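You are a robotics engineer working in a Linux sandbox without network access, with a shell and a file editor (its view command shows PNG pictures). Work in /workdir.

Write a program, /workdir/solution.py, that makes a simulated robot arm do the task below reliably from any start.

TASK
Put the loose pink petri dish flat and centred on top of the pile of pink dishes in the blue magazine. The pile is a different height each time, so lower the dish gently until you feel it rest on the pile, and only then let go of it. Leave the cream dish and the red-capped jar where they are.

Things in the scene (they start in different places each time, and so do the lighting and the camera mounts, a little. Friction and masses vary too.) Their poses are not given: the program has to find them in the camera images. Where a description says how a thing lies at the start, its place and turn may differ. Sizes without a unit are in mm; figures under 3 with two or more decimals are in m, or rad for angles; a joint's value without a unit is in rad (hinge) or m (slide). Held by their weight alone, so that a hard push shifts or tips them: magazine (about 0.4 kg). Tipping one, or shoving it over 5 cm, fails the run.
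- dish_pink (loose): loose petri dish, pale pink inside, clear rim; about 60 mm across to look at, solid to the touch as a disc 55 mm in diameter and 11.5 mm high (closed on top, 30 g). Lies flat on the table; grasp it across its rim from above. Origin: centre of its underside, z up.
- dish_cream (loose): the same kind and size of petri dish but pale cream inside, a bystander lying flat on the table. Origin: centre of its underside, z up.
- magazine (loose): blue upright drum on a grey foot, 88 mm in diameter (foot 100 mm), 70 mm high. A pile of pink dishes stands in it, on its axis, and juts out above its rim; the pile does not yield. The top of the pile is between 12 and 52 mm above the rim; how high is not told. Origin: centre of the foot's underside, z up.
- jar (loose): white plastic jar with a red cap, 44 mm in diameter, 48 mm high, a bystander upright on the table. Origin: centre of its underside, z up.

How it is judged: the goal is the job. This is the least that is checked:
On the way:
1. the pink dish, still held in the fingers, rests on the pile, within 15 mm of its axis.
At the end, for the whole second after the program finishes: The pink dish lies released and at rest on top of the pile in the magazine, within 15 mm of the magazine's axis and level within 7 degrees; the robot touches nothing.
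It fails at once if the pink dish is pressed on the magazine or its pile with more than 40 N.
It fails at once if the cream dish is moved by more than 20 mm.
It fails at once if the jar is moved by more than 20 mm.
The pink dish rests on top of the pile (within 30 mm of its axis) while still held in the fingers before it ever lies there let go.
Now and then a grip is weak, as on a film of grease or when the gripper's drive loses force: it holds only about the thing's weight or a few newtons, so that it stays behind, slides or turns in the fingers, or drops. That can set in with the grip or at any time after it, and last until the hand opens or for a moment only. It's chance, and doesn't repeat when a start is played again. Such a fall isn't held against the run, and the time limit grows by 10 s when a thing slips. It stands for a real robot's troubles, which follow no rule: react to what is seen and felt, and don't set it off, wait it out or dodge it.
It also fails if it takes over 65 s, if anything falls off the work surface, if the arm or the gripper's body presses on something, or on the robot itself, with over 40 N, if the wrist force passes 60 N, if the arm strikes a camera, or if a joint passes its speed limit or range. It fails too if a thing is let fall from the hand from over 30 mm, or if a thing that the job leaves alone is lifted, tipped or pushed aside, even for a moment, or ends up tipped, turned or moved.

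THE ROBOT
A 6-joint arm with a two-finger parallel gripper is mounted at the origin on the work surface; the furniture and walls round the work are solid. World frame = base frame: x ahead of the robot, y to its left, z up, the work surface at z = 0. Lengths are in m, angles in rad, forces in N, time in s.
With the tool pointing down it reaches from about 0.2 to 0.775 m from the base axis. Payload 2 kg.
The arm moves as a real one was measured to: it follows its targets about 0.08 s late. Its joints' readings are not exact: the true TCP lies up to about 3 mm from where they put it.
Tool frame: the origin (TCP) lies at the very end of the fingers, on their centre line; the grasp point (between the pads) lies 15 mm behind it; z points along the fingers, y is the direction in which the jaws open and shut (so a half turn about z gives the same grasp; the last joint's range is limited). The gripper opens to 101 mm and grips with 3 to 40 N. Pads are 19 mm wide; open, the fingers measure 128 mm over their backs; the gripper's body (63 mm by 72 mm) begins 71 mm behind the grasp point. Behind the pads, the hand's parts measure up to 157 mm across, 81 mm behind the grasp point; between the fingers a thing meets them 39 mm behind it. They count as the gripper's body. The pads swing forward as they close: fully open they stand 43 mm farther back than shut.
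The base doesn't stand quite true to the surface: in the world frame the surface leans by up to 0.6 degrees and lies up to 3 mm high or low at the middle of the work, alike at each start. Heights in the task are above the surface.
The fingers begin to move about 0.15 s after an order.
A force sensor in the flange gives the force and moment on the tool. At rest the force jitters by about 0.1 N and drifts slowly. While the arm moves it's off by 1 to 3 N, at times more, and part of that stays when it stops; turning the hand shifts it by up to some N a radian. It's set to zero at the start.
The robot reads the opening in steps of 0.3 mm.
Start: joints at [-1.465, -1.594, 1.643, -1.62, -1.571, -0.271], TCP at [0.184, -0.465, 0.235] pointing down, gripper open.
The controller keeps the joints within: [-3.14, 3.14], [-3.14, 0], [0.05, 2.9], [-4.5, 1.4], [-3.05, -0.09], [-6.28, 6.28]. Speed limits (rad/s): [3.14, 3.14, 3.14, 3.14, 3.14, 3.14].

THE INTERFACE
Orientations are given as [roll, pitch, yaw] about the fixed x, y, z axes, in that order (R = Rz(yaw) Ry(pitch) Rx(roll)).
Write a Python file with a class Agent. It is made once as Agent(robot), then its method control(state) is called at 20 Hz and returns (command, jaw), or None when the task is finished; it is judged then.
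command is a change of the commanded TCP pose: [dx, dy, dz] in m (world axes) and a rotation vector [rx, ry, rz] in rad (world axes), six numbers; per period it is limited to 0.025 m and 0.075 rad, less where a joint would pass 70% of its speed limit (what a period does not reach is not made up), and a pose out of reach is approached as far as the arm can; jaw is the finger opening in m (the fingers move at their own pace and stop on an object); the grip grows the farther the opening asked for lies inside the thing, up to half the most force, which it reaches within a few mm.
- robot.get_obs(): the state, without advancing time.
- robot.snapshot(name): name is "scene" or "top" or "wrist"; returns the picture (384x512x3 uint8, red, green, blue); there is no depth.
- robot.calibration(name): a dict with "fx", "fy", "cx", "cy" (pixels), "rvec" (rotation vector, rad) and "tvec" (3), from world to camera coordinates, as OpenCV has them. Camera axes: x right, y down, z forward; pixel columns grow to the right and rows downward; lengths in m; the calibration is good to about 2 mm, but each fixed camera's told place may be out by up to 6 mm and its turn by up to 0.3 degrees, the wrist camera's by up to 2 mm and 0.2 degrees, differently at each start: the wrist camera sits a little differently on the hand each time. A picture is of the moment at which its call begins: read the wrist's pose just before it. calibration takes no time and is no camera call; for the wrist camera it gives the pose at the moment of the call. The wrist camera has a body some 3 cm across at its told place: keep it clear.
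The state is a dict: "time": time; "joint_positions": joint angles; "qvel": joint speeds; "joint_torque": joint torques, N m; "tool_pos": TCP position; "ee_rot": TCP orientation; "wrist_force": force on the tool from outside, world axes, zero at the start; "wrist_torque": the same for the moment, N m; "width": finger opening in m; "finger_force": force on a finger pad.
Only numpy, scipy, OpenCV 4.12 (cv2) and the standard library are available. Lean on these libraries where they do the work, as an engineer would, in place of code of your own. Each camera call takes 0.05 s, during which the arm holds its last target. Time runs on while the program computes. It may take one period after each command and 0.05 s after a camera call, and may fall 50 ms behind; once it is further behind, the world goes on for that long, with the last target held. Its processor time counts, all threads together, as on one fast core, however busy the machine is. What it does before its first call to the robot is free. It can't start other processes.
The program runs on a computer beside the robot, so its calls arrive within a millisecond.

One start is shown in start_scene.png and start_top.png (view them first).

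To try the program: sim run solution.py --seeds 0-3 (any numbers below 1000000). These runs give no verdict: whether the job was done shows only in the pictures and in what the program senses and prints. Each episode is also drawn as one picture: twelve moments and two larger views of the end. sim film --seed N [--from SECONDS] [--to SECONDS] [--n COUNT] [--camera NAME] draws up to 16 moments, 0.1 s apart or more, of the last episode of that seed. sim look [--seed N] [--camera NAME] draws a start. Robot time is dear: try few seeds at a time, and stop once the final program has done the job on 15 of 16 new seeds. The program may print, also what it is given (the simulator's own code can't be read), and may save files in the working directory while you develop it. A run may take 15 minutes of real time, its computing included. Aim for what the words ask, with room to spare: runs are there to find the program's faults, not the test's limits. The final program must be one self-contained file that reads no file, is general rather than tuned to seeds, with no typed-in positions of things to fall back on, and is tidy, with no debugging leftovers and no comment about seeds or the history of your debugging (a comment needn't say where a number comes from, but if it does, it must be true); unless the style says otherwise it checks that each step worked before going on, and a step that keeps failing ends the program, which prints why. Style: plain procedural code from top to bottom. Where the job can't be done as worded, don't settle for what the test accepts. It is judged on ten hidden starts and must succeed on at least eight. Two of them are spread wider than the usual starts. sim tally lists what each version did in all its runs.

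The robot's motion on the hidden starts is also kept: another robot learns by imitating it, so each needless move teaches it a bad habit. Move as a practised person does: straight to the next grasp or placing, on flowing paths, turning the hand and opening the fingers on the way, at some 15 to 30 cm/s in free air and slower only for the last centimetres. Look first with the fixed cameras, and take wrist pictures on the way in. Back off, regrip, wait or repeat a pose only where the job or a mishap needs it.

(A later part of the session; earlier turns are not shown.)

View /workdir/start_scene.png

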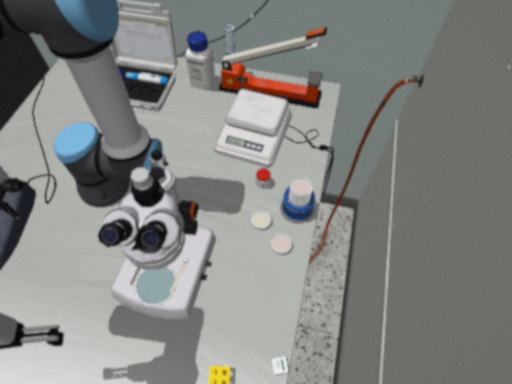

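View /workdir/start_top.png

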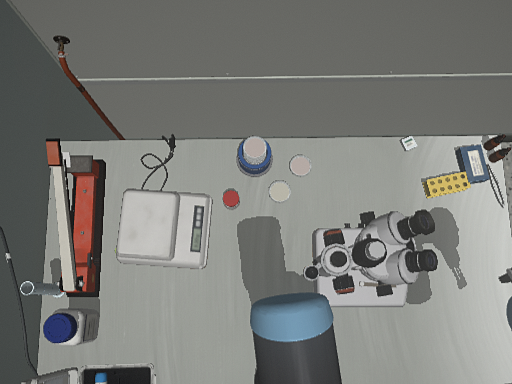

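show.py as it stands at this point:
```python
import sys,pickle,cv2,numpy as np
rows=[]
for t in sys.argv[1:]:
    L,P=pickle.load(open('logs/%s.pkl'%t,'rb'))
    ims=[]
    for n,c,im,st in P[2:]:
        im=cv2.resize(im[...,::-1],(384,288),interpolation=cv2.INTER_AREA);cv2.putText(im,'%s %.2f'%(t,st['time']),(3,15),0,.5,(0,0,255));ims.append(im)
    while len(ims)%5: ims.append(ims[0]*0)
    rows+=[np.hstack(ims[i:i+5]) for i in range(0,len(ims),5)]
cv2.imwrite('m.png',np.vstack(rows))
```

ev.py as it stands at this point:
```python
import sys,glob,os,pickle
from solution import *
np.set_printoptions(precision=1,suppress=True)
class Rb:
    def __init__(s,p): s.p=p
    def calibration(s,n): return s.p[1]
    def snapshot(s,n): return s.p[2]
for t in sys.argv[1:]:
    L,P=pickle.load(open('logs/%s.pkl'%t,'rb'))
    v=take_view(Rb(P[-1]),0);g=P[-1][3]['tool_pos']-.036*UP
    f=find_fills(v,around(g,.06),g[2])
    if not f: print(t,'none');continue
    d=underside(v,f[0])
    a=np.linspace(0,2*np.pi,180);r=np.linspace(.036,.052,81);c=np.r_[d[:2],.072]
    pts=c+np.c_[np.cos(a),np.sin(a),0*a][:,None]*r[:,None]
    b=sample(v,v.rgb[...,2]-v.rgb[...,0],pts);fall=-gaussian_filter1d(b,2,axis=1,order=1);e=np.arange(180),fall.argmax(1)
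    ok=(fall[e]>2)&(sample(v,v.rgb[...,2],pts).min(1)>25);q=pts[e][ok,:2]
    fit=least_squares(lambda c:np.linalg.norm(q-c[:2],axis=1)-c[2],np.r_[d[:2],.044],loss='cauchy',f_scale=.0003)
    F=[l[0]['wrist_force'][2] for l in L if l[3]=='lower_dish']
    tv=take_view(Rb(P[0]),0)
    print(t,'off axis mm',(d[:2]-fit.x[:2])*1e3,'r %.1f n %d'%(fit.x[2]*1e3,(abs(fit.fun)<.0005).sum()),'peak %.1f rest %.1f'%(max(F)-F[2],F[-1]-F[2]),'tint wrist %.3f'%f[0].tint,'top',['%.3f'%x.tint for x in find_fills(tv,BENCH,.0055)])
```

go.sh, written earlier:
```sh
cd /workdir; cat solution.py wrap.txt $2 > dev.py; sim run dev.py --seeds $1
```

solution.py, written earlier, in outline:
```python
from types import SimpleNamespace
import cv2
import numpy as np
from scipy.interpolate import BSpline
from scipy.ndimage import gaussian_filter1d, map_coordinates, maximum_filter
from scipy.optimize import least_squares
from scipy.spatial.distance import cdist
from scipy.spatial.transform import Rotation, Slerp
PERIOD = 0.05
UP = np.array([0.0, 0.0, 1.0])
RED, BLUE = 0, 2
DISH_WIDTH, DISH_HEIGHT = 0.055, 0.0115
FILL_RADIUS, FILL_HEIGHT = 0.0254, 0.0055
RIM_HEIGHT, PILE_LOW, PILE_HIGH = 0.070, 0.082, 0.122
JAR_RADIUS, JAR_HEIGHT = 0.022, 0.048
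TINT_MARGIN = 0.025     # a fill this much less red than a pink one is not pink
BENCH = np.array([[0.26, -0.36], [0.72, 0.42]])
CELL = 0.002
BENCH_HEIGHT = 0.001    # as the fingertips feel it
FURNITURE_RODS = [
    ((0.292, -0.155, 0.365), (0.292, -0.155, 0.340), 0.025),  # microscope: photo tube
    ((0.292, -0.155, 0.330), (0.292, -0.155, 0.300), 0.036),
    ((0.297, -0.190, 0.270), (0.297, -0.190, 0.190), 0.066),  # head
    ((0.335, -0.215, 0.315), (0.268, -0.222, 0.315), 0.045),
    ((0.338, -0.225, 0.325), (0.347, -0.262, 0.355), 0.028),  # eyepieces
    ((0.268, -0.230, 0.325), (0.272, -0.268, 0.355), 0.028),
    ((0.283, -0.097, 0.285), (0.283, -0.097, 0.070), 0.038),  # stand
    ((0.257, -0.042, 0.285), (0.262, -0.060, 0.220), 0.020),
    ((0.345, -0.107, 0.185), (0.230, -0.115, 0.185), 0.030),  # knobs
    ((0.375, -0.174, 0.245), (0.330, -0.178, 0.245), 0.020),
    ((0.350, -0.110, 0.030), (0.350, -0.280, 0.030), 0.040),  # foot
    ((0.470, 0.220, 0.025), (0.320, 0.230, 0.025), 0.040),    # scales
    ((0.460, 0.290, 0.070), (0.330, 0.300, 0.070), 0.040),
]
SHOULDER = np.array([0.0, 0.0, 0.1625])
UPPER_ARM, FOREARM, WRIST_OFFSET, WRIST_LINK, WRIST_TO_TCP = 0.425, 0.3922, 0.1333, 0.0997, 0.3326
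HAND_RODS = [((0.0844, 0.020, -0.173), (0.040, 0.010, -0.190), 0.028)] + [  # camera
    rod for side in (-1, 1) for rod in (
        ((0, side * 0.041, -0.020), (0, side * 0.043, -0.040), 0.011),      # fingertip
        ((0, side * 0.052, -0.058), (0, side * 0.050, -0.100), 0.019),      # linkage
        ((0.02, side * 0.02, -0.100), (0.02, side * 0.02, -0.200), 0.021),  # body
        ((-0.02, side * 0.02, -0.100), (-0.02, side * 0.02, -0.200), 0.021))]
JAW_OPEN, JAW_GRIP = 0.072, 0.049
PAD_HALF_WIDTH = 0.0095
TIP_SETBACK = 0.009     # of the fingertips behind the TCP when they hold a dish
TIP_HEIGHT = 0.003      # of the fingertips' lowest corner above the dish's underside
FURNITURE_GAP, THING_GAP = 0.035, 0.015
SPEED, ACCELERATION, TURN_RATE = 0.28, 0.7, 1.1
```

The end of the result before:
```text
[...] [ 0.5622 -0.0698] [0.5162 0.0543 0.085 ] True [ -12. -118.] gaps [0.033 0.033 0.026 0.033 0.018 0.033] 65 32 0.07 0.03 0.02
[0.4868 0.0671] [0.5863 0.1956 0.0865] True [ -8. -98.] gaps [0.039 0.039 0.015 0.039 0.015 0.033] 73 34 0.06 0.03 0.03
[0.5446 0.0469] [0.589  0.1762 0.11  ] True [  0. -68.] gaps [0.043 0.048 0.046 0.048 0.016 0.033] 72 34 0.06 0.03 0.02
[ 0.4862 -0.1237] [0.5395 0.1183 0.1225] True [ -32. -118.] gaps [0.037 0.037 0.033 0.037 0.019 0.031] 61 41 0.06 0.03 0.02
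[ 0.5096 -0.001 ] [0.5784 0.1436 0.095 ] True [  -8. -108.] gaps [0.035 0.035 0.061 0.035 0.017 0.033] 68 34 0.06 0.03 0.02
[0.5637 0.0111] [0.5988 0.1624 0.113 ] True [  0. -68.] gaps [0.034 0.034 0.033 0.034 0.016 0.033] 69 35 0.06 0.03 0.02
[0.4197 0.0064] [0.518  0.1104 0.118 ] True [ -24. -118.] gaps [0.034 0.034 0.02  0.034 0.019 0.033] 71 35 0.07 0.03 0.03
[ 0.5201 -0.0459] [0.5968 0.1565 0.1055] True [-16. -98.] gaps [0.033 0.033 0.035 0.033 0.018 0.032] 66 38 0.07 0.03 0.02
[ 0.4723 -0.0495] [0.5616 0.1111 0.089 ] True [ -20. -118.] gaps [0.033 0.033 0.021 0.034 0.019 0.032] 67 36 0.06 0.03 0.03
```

```bash
cd /workdir; mk(){ cat > inj.txt <<E
_B=Agent
class Agent(_B):
    k=0
    def control(s,st):
        o=super().control(st)
        n=sum(l[3] in('carry_dish','lower_dish') for l in s.log)
        if o and n>=$1 and s.k<3: s.k+=1; return o[0],max(o[1],.058)
        return o
E
}
rm -f out.txt; for a in "1 10" "9 11" "14 12" "24 13"; do set -- $a; mk $1; sh go.sh $2 inj.txt | tee -a out.txt | grep -v 'printed'; done; python3 show.py $(awk '$1=="log"{print $2}' out.txt)
```

View /workdir/m.png

```text
seed 10: ran (12.53 s, 0.08 s of it while the program computed)
  peaks (forces smoothed over 0.04 s; joint_speed as a share of its limit): {'wrist_N': 5.68, 'joint_speed': 0.29}
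    log 77514
    Attempt 1: the dish slipped out of the fingers.
    pile z err -1.8 dish [ 0.5214 -0.0495  0.001 ] pile [0.5975 0.1526 0.105 ]
    Done: the pink dish rests on the pile.
    lean/yaw [-16. -98.]
seed 10 drawn, picture: /workdir/pics/film_24_10.png
1 run
seed 11: ran (12.85 s, 0.1 s of it while the program computed)
  peaks (forces smoothed over 0.04 s; joint_speed as a share of its limit): {'wrist_N': 6.91, 'joint_speed': 0.36}
    log 76378
    Attempt 1: the dish slipped out of the fingers.
    pile z err -0.0 dish [ 0.4939 -0.0263  0.001 ] pile [0.5677 0.1117 0.0885]
    Done: the pink dish rests on the pile.
    lean/yaw [ -12. -138.]
seed 11 drawn, picture: /workdir/pics/film_25_11.png
1 run
seed 12: ran (13.64 s, 0.09 s of it while the program computed)
  peaks (forces smoothed over 0.04 s; joint_speed as a share of its limit): {'wrist_N': 6.65, 'joint_speed': 0.42}
    log 07086
    Attempt 1: the dish slipped out of the fingers.
    pile z err 0.3 dish [0.5125 0.1049 0.001 ] pile [0.5633 0.2178 0.0965]
    Done: the pink dish rests on the pile.
    lean/yaw [ -0. -48.]
seed 12 drawn, picture: /workdir/pics/film_26_12.png
1 run
seed 13: ran (12.8 s, 0.1 s of it while the program computed)
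  peaks (forces smoothed over 0.04 s; joint_speed as a share of its limit): {'wrist_N': 6.82, 'joint_speed': 0.44}
    log 38694
    Attempt 1: the dish slipped out of the fingers.
    pile z err -0.3 dish [0.5779 0.184  0.087 ] pile [0.5892 0.1997 0.087 ]
    Done: the pink dish rests on the pile.
    lean/yaw [  -8. -128.]
seed 13 drawn, picture: /workdir/pics/film_27_13.png
1 run
```

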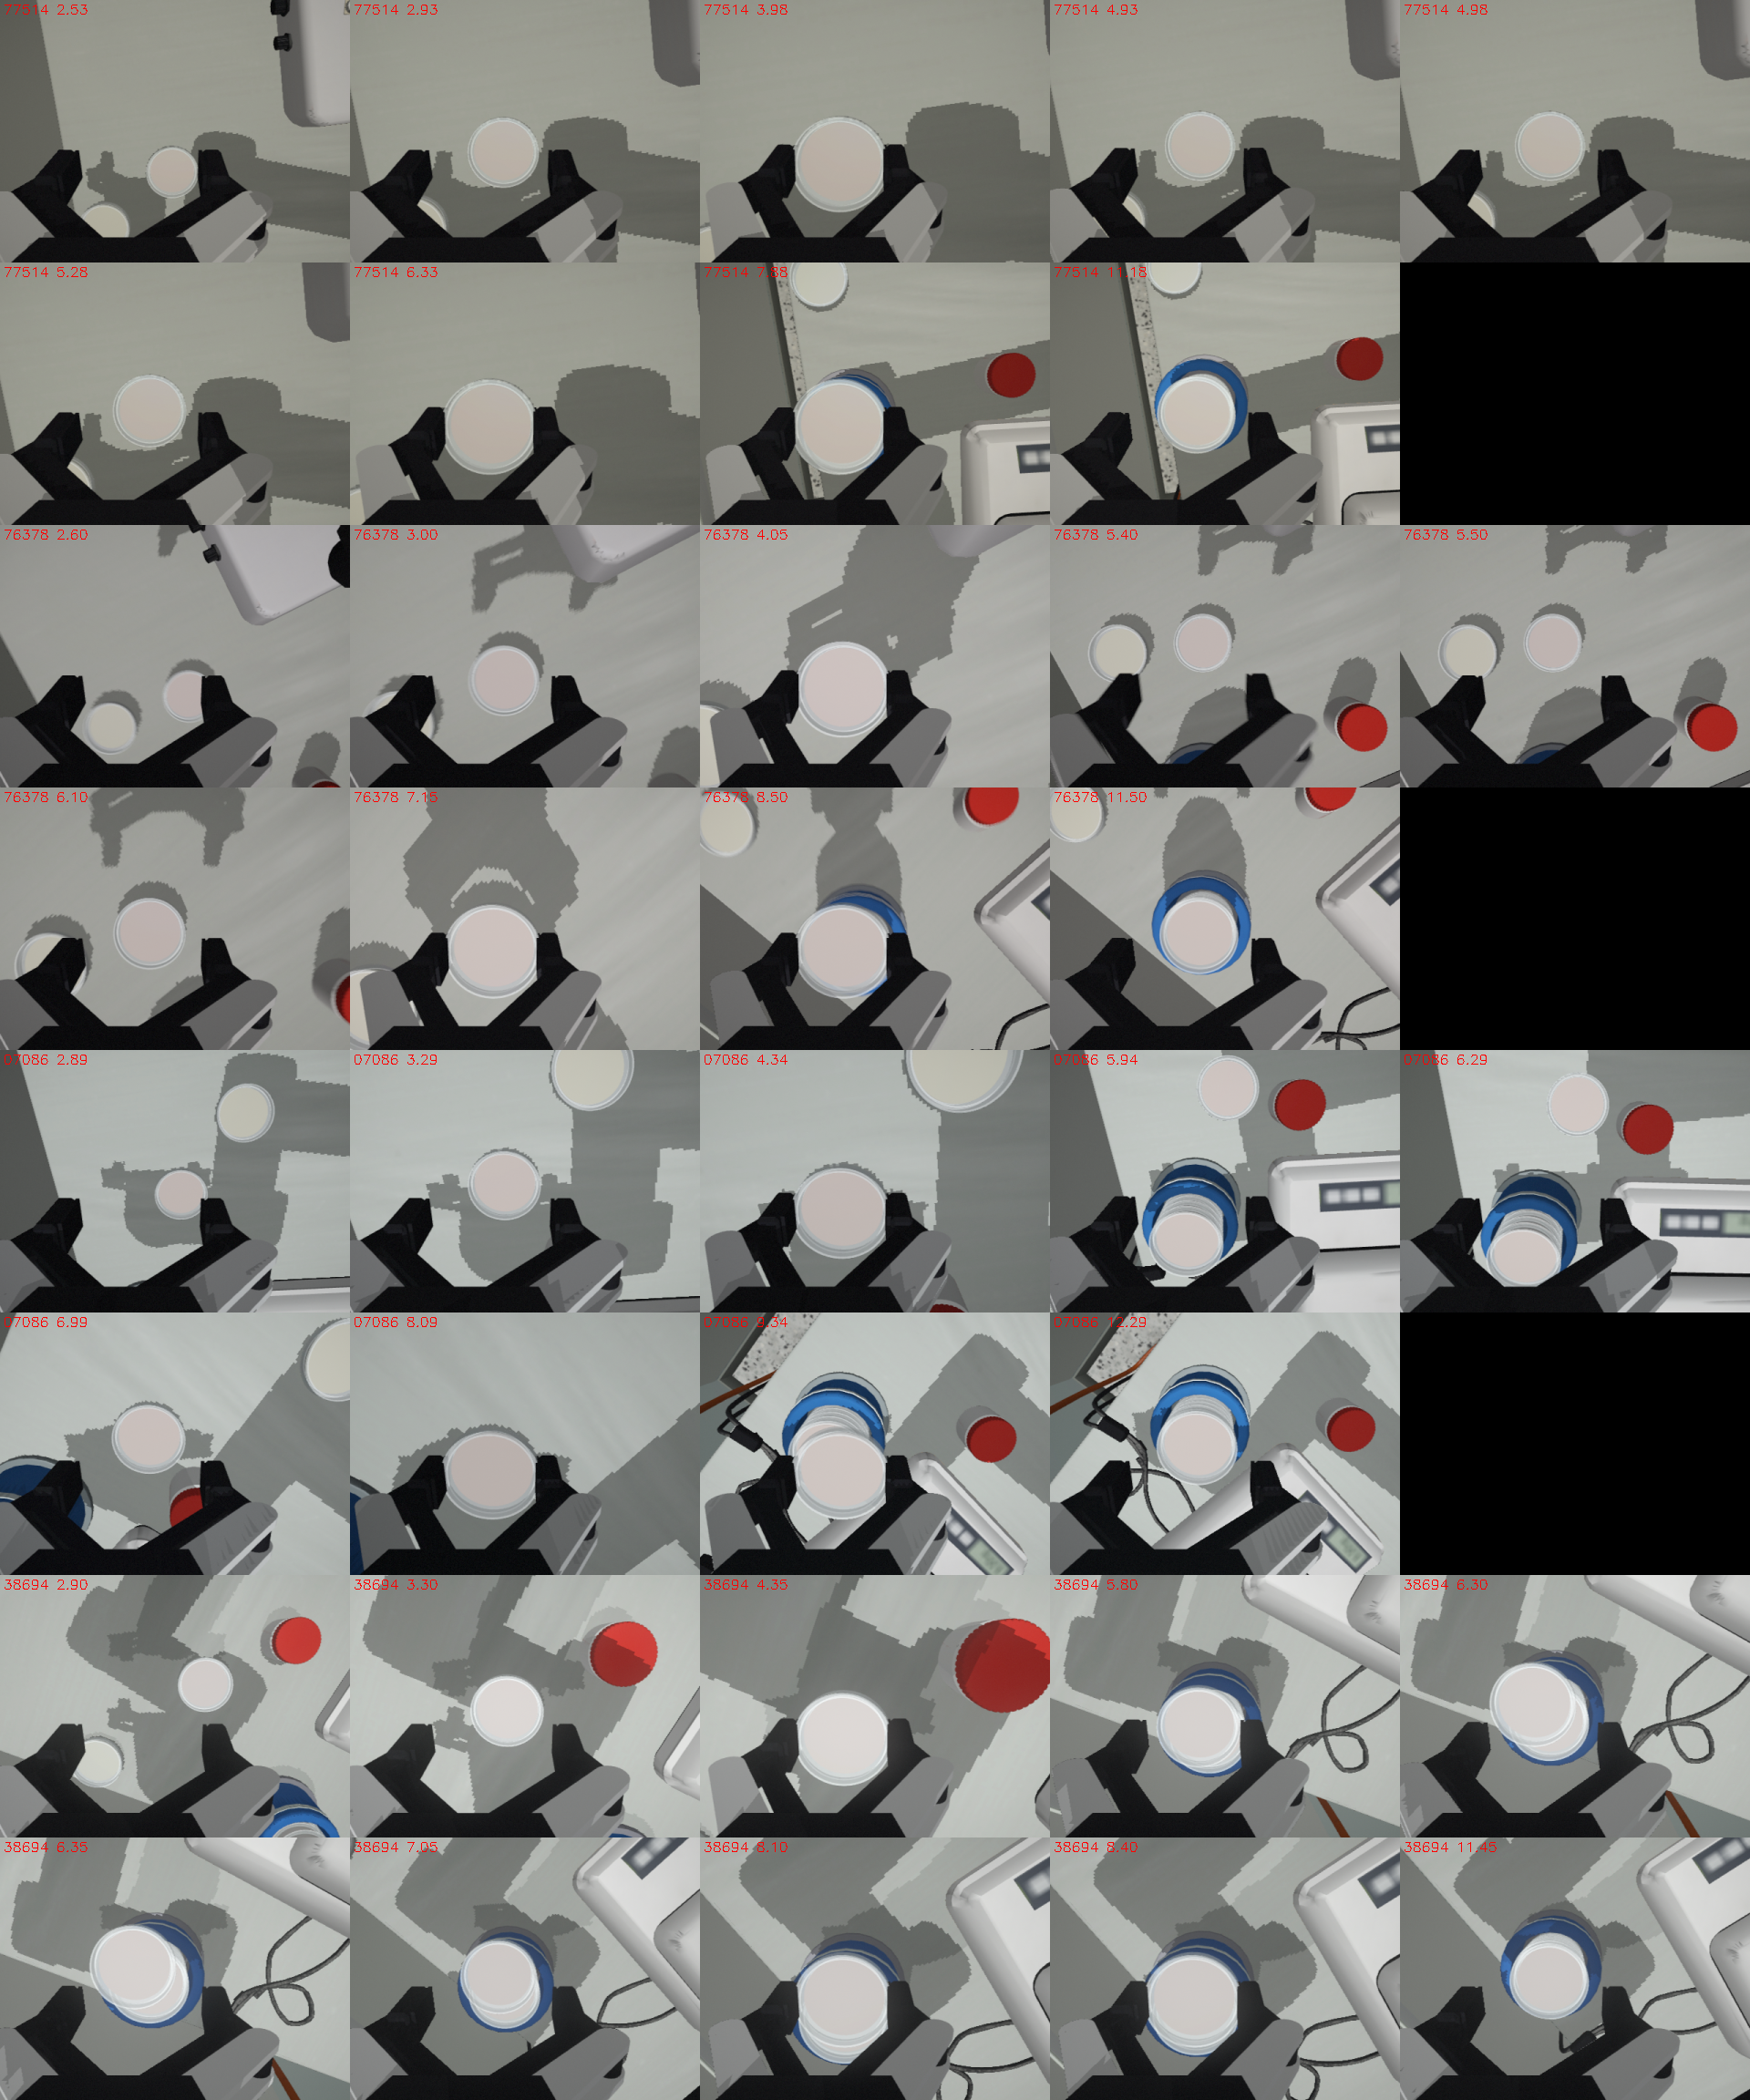

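```bash
cd /workdir; python3 ev.py 77514 76378 07086 38694; cat > glare.py <<'E'
import glob,pickle
from solution import *
np.set_printoptions(precision=1,suppress=True)
rng=np.random.default_rng(0)
class Rb:
    def __init__(s,P,f): s.P={p[0]:p for p in P};s.f=f
    def calibration(s,n): return s.P[n][1]
    def snapshot(s,n): return np.clip(s.f(s.P[n][2].astype(float)),0,255).round().astype('u1')
def desat(k): return lambda i:(i-i.mean(2,keepdims=True))*k+i.mean(2,keepdims=True)+rng.normal(0,1,i.shape)
F={'same':lambda i:i,'x1.15':lambda i:i*1.15,'x1.3':lambda i:i*1.3,'x.5':lambda i:i*.5+rng.normal(0,1,i.shape),'sat.5':desat(.5),'sat.3':desat(.3)}
print(list(F))
for fn in glob.glob('logs/*.pkl'):
    L,P=pickle.load(open(fn,'rb'));t0=survey(Rb(P[:2],F['same']));o=[];w=[]
    for k,f in F.items():
        try: t=survey(Rb(P[:2],f));o.append('%.0f/%+.0f%s'%(1e3*apart(t.dish,t0.dish),1e3*(t.pile[2]-t0.pile[2]),'' if t.cream is not None else 'c'))
        except Failure: o.append('FAIL')
        r=[sight_dish(SimpleNamespace(robot=Rb([p],f),depth_error=0),t0.dish) for p in P[2:5]]
        if k=='same': r0=r
        w.append(''.join('-' if a is None else '%d'%min(9,1e3*apart(a,b)) for a,b in zip(r,r0)))
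    lv=[[int(sample(v,v.rgb[...,c],t0.dish[None]+.005*UP)[0]) for c in(0,1)] for v in[take_view(Rb([p],F['same']),p[0]) for p in(P[0],P[1],P[3])]]
    print(fn[5:10],*o,'|',*w,lv)
E
python3 glare.py; sed -n '/^# -* moving/,$p' solution.py
```

```text
77514 off axis mm [0.1 0.3] r 42.6 n 129 peak 5.8 rest 2.8 tint wrist 0.040 top ['0.061', '0.038', '0.013']
76378 off axis mm [0.1 0.8] r 42.6 n 163 peak 7.3 rest 4.3 tint wrist 0.056 top ['0.057', '0.057', '0.019']
07086 off axis mm [-1.6  1. ] r 42.7 n 101 peak 6.9 rest 3.4 tint wrist 0.044 top ['0.068', '0.072', '0.010']
38694 off axis mm [0.3 1.7] r 42.9 n 149 peak 7.1 rest 4.1 tint wrist 0.023 top ['0.028', '0.033', '-0.004']
['same', 'x1.15', 'x1.3', 'x.5', 'sat.5', 'sat.3']
07086 0/+0 0/+0 FAIL 0/-1 FAIL FAIL | 000 000 000 000 000 000 [[215, 200], [212, 196], [198, 189]]
36664 0/+0 0/+3 114/-37 0/+0 FAIL FAIL | 000 000 254 000 000 --- [[210, 200], [232, 226], [204, 200]]
81005 0/+0 0/+0 0/-27 0/+0 FAIL FAIL | 000 000 000 000 000 102 [[197, 187], [220, 205], [177, 168]]
38694 0/+0 0/+0 1/+1 0/+1 FAIL FAIL | 000 000 -67 000 000 --- [[203, 196], [213, 205], [220, 215]]
14651 0/+0 0/+1 0/-12 0/-1c FAIL FAIL | 000 000 000 000 000 --- [[165, 159], [219, 208], [187, 181]]
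49201 0/+0 0/-1 0/+5 0/-6 FAIL FAIL | 000 000 000 000 000 -00 [[192, 184], [218, 204], [188, 179]]
90108 0/+0 0/-21 FAIL 0/+6 FAIL FAIL | 000 000 000 000 000 -00 [[218, 208], [238, 230], [178, 171]]
10101 0/+0 0/+0 1/-23 0/+0 FAIL FAIL | 000 000 000 000 000 100 [[198, 186], [225, 211], [162, 155]]
15651 0/+0 0/+1 0/+1 FAIL FAIL FAIL | 000 000 000 000 000 000 [[171, 159], [226, 207], [157, 146]]
81924 0/+0 0/+0 109/+38 0/-1 FAIL FAIL | 000 311 -65 000 -00 --- [[212, 204], [223, 216], [221, 217]]
76378 0/+0 0/+0 FAIL 0/+1 FAIL FAIL | 000 000 000 000 000 -0- [[213, 202], [219, 202], [188, 178]]
77514 0/+0 0/+6c FAIL 0/-22 FAIL FAIL | 000 000 000 000 000 0-- [[221, 212], [227, 216], [185, 178]]
90087 0/+0 0/+28 FAIL 0/-1 FAIL FAIL | 000 000 000 000 000 --0 [[205, 199], [233, 220], [178, 172]]
01233 0/+0 0/-1 0/-3 0/+0 FAIL FAIL | 000 000 022 000 000 00- [[196, 186], [210, 195], [202, 194]]
# ---------------------------------------------------------------- moving

def step(arm, position, rotation=None):
    """Command one period's motion."""
    rotation = arm.rotation if rotation is None else rotation
    command = np.r_[position - arm.position, (rotation * arm.rotation.inv()).as_rotvec()]
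    arm.position, arm.rotation, arm.stride = position, rotation, command[:3]
    yield command, arm.jaw


def wait(arm, seconds):
    for _ in range(round(seconds / PERIOD)):
        yield from step(arm, arm.position)


def brake(arm):
    while np.linalg.norm(arm.stride) > 0.001:
        yield from step(arm, arm.position + 0.5 * arm.stride)


def back_off(arm):
    """Take the pressure off after a bump."""
    yield from step(arm, arm.state["tool_pos"] + 0.003 * UP)
    yield from wait(arm, PERIOD)


def towards(value, target, most):
    """The value moved towards the target by a third of the way, but no more than the most."""
    change = (target - value) / 3
    return value + change * min(1, most / (np.linalg.norm(change) + 1e-12))


def bumped(arm, resting):
    return np.linalg.norm(arm.state["wrist_force"] - resting) > BUMP_FORCE


def holding(arm):
    return abs(arm.state["width"] - DISH_WIDTH) < 0.0035


def follow(arm, path):
    """Run along a path through free air."""
    for position, rotation in zip(*path):
        yield from step(arm, position, rotation)
        if np.linalg.norm(arm.state["wrist_force"]) > 3 * BUMP_FORCE:
            raise Failure("the hand ran into something")


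def rise(arm, height):
    yield from follow(arm, plan_path(arm, [arm.position + height * UP], arm.rotation))


def open_hand(arm):
    arm.jaw, arm.held = JAW_OPEN, None
    for _ in range(40):
        if arm.state["width"] > JAW_OPEN - 0.006:
            return
        yield from wait(arm, PERIOD)
    raise Failure("the fingers do not open")


# ------------------------------------------------------------- the steps
# Each step returns None when it has worked, or else what went wrong.

def reach_dish(arm, things):
    """Bring the open fingers down round the dish, correcting the aim from wrist pictures."""
    planned = things.dish
    goal = planned + grasp_offset(arm.rotation)
    if apart(arm.position, goal) < 0.005 and min(gaps(things, goal[None], Rotation.concatenate(
            [arm.rotation]))) > 0.008:
        tcps, rotations = plan_path(arm, [goal], arm.rotation)
    else:
        rotation = choose_grasp(arm, things)
        tcps, rotations = path_from_above(arm, things, planned + grasp_offset(rotation), rotation)
    arm.jaw = JAW_OPEN
    to_go = np.linalg.norm(tcps - tcps[-1], axis=1)
    looks = [max(np.flatnonzero(to_go > distance), default=0) for distance in (0.12, 0.035)]
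    seen, correction, resting = False, np.zeros(3), arm.state["wrist_force"]
    for index, (tcp, rotation) in enumerate(zip(tcps, rotations)):
        if index in looks:
            dish = sight_dish(arm, things.dish)
            if dish is not None:
                note_dish(arm, things, dish)
                seen = True
            elif index == looks[-1] and not seen:
                return "the wrist camera did not see the dish"
        correction = towards(correction, things.dish - planned, 0.002)
        yield from step(arm, tcp + correction, rotation)
        if bumped(arm, resting):
            yield from back_off(arm)
            return "the hand touched something on its way to the dish"
        resting = 0.9 * resting + 0.1 * arm.state["wrist_force"]
    return None


def grip_dish(arm, things):
    """Close on the dish, giving way upwards if the swinging fingertips press on the bench."""
    arm.jaw, things.untouched = JAW_GRIP, False
    resting = arm.state["wrist_force"][2]
    firm = 0
    for _ in range(18):
        push = arm.state["wrist_force"][2] - resting
        yield from step(arm, arm.position + (push > 5) * min(push / STIFFNESS, 0.001) * UP)
        firm = firm + 1 if holding(arm) and arm.state["finger_force"] > FIRM_GRIP else 0
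        if firm == 2:
            return None
    return "the fingers got no firm hold of the dish"


def carry_dish(arm, things):
    """Carry the dish to just above the pile, checking how it sits in the fingers."""
    arm.held = things.dish - arm.position
    before = sight_held(arm, arm.held)
    if before is not None:
        arm.held[:2] = before[:2]
    planned = arm.held
    tcps, _ = path_with_dish(arm, things, things.pile)
    look = max(np.flatnonzero(np.linalg.norm(tcps - tcps[-1], axis=1) > 0.012), default=0)
    correction, resting = np.zeros(3), arm.state["wrist_force"]
    for index, tcp in enumerate(tcps):
        if index == look and before is not None:
            now = sight_held(arm, before)
            if now is None:
                return "the dish no longer sits level in the fingers"
            arm.held = planned + now - before
        correction = towards(correction, planned - arm.held, 0.003)
        yield from step(arm, tcp + correction)
        if not holding(arm):
            return "the dish slipped out of the fingers"
        if bumped(arm, resting):
            yield from back_off(arm)
            return "the dish touched something on its way to the pile"
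        resting = 0.9 * resting + 0.1 * arm.state["wrist_force"]
    return None


def lower_dish(arm, place):
    """Creep down until the dish is felt to rest, lightly pressed, on the place."""
    free = [arm.state["wrist_force"][2]]
    pressed, looked = 0, False
    while pressed < 5:
        height = arm.position[2] + arm.held[2] - place[2]
        push = arm.state["wrist_force"][2] - np.median(free[-10:])
        if not holding(arm):
            return "the dish slipped out of the fingers"
        if height < -0.008 and not looked:
            # In a weak grip a resting dish rides up the fingers with hardly any force.
            looked, now = True, sight_held(arm, arm.held)
            if now is not None and now[2] > arm.held[2] + 0.004:
                arm.held = now
                return None
        if arm.position[2] + arm.held[2] < min(place[2], PILE_LOW) - 0.012:
            return "nothing was felt under the dish"
        if push < TOUCH_FORCE:
            free.append(arm.state["wrist_force"][2])
            pressed, z = 0, arm.position[2] - np.clip(2 * height, FEEL_SLOW, FEEL_FAST) * PERIOD
        elif pressed == 0:
            # The target runs ahead of the arm: take back all but a light pressure.
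            pressed, z = 1, arm.state["tool_pos"][2] - REST_FORCE / STIFFNESS
        else:
            pressed, z = pressed + 1, arm.position[2]
        yield from step(arm, np.r_[arm.position[:2], z])
    return None


def release_dish(arm, things):
    """Let go, lift the hand clear and see that the dish stays on the pile."""
    things.pile[2] = arm.state["tool_pos"][2] + arm.held[2]
    yield from open_hand(arm)
    yield from rise(arm, 0.045)
    dish = sight_dish(arm, things.pile)
    if dish is None or apart(dish, things.pile) > 0.008 or abs(dish[2] - things.pile[2]) > 0.008:
        return "the dish did not stay centred on the pile"
    return None


def recover(arm, things):
    """After a mishap, get the hand empty without dropping the dish, and find the dish again."""
    yield from brake(arm)
    if arm.held is not None and holding(arm):
        yield from follow(arm, path_with_dish(arm, things, things.dish))
        if (yield from lower_dish(arm, things.dish)) and holding(arm):
            raise Failure("the dish could not be set down again")
    yield from open_hand(arm)

    # Look from here, from higher up, from above the pile and from beyond it.
    viewpoints = [np.r_[arm.position[:2], 0.24], np.r_[things.pile[:2], 0.22],
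                  things.pile + [-0.12, 0.10, 0.16]]
    for _ in range(8):
        dish = search_dish(arm, things)
        if dish is not None:
            things.dish = dish
            return
        if viewpoints:
            yield from follow(arm, first_clear_path(arm, things, [[viewpoints.pop(0)]], arm.rotation))
        else:
            yield from wait(arm, 0.5)
    raise Failure("the pink dish is not to be seen lying flat anywhere")


def job(arm):
    things = survey(arm.robot)
    for attempt in range(ATTEMPTS):
        if attempt:
            yield from recover(arm, things)
        mishap = ((yield from reach_dish(arm, things))
                  or (yield from grip_dish(arm, things))
                  or (yield from carry_dish(arm, things))
                  or (yield from lower_dish(arm, things.pile))
                  or (yield from release_dish(arm, things)))
        if not mishap:
            print("Done: the pink dish rests on the pile.")
            return
        print(f"Attempt {attempt + 1}: {mishap}.")
    raise Failure(f"{ATTEMPTS} attempts failed, the last because {mishap}")


class Agent:
    def __init__(self, robot):
        state = robot.get_obs()
        self.arm = SimpleNamespace(
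            robot=robot, state=state, position=np.array(state["tool_pos"]), jaw=state["width"],
            rotation=Rotation.from_euler("xyz", state["ee_rot"]), stride=np.zeros(3),
            held=None, depth_error=0.0)
        self.job = job(self.arm)

    def control(self, state):
        self.arm.state = state
        try:
            return next(self.job, None)
        except Failure as failure:
            print(f"Stopped: {failure}.")
            return None
```

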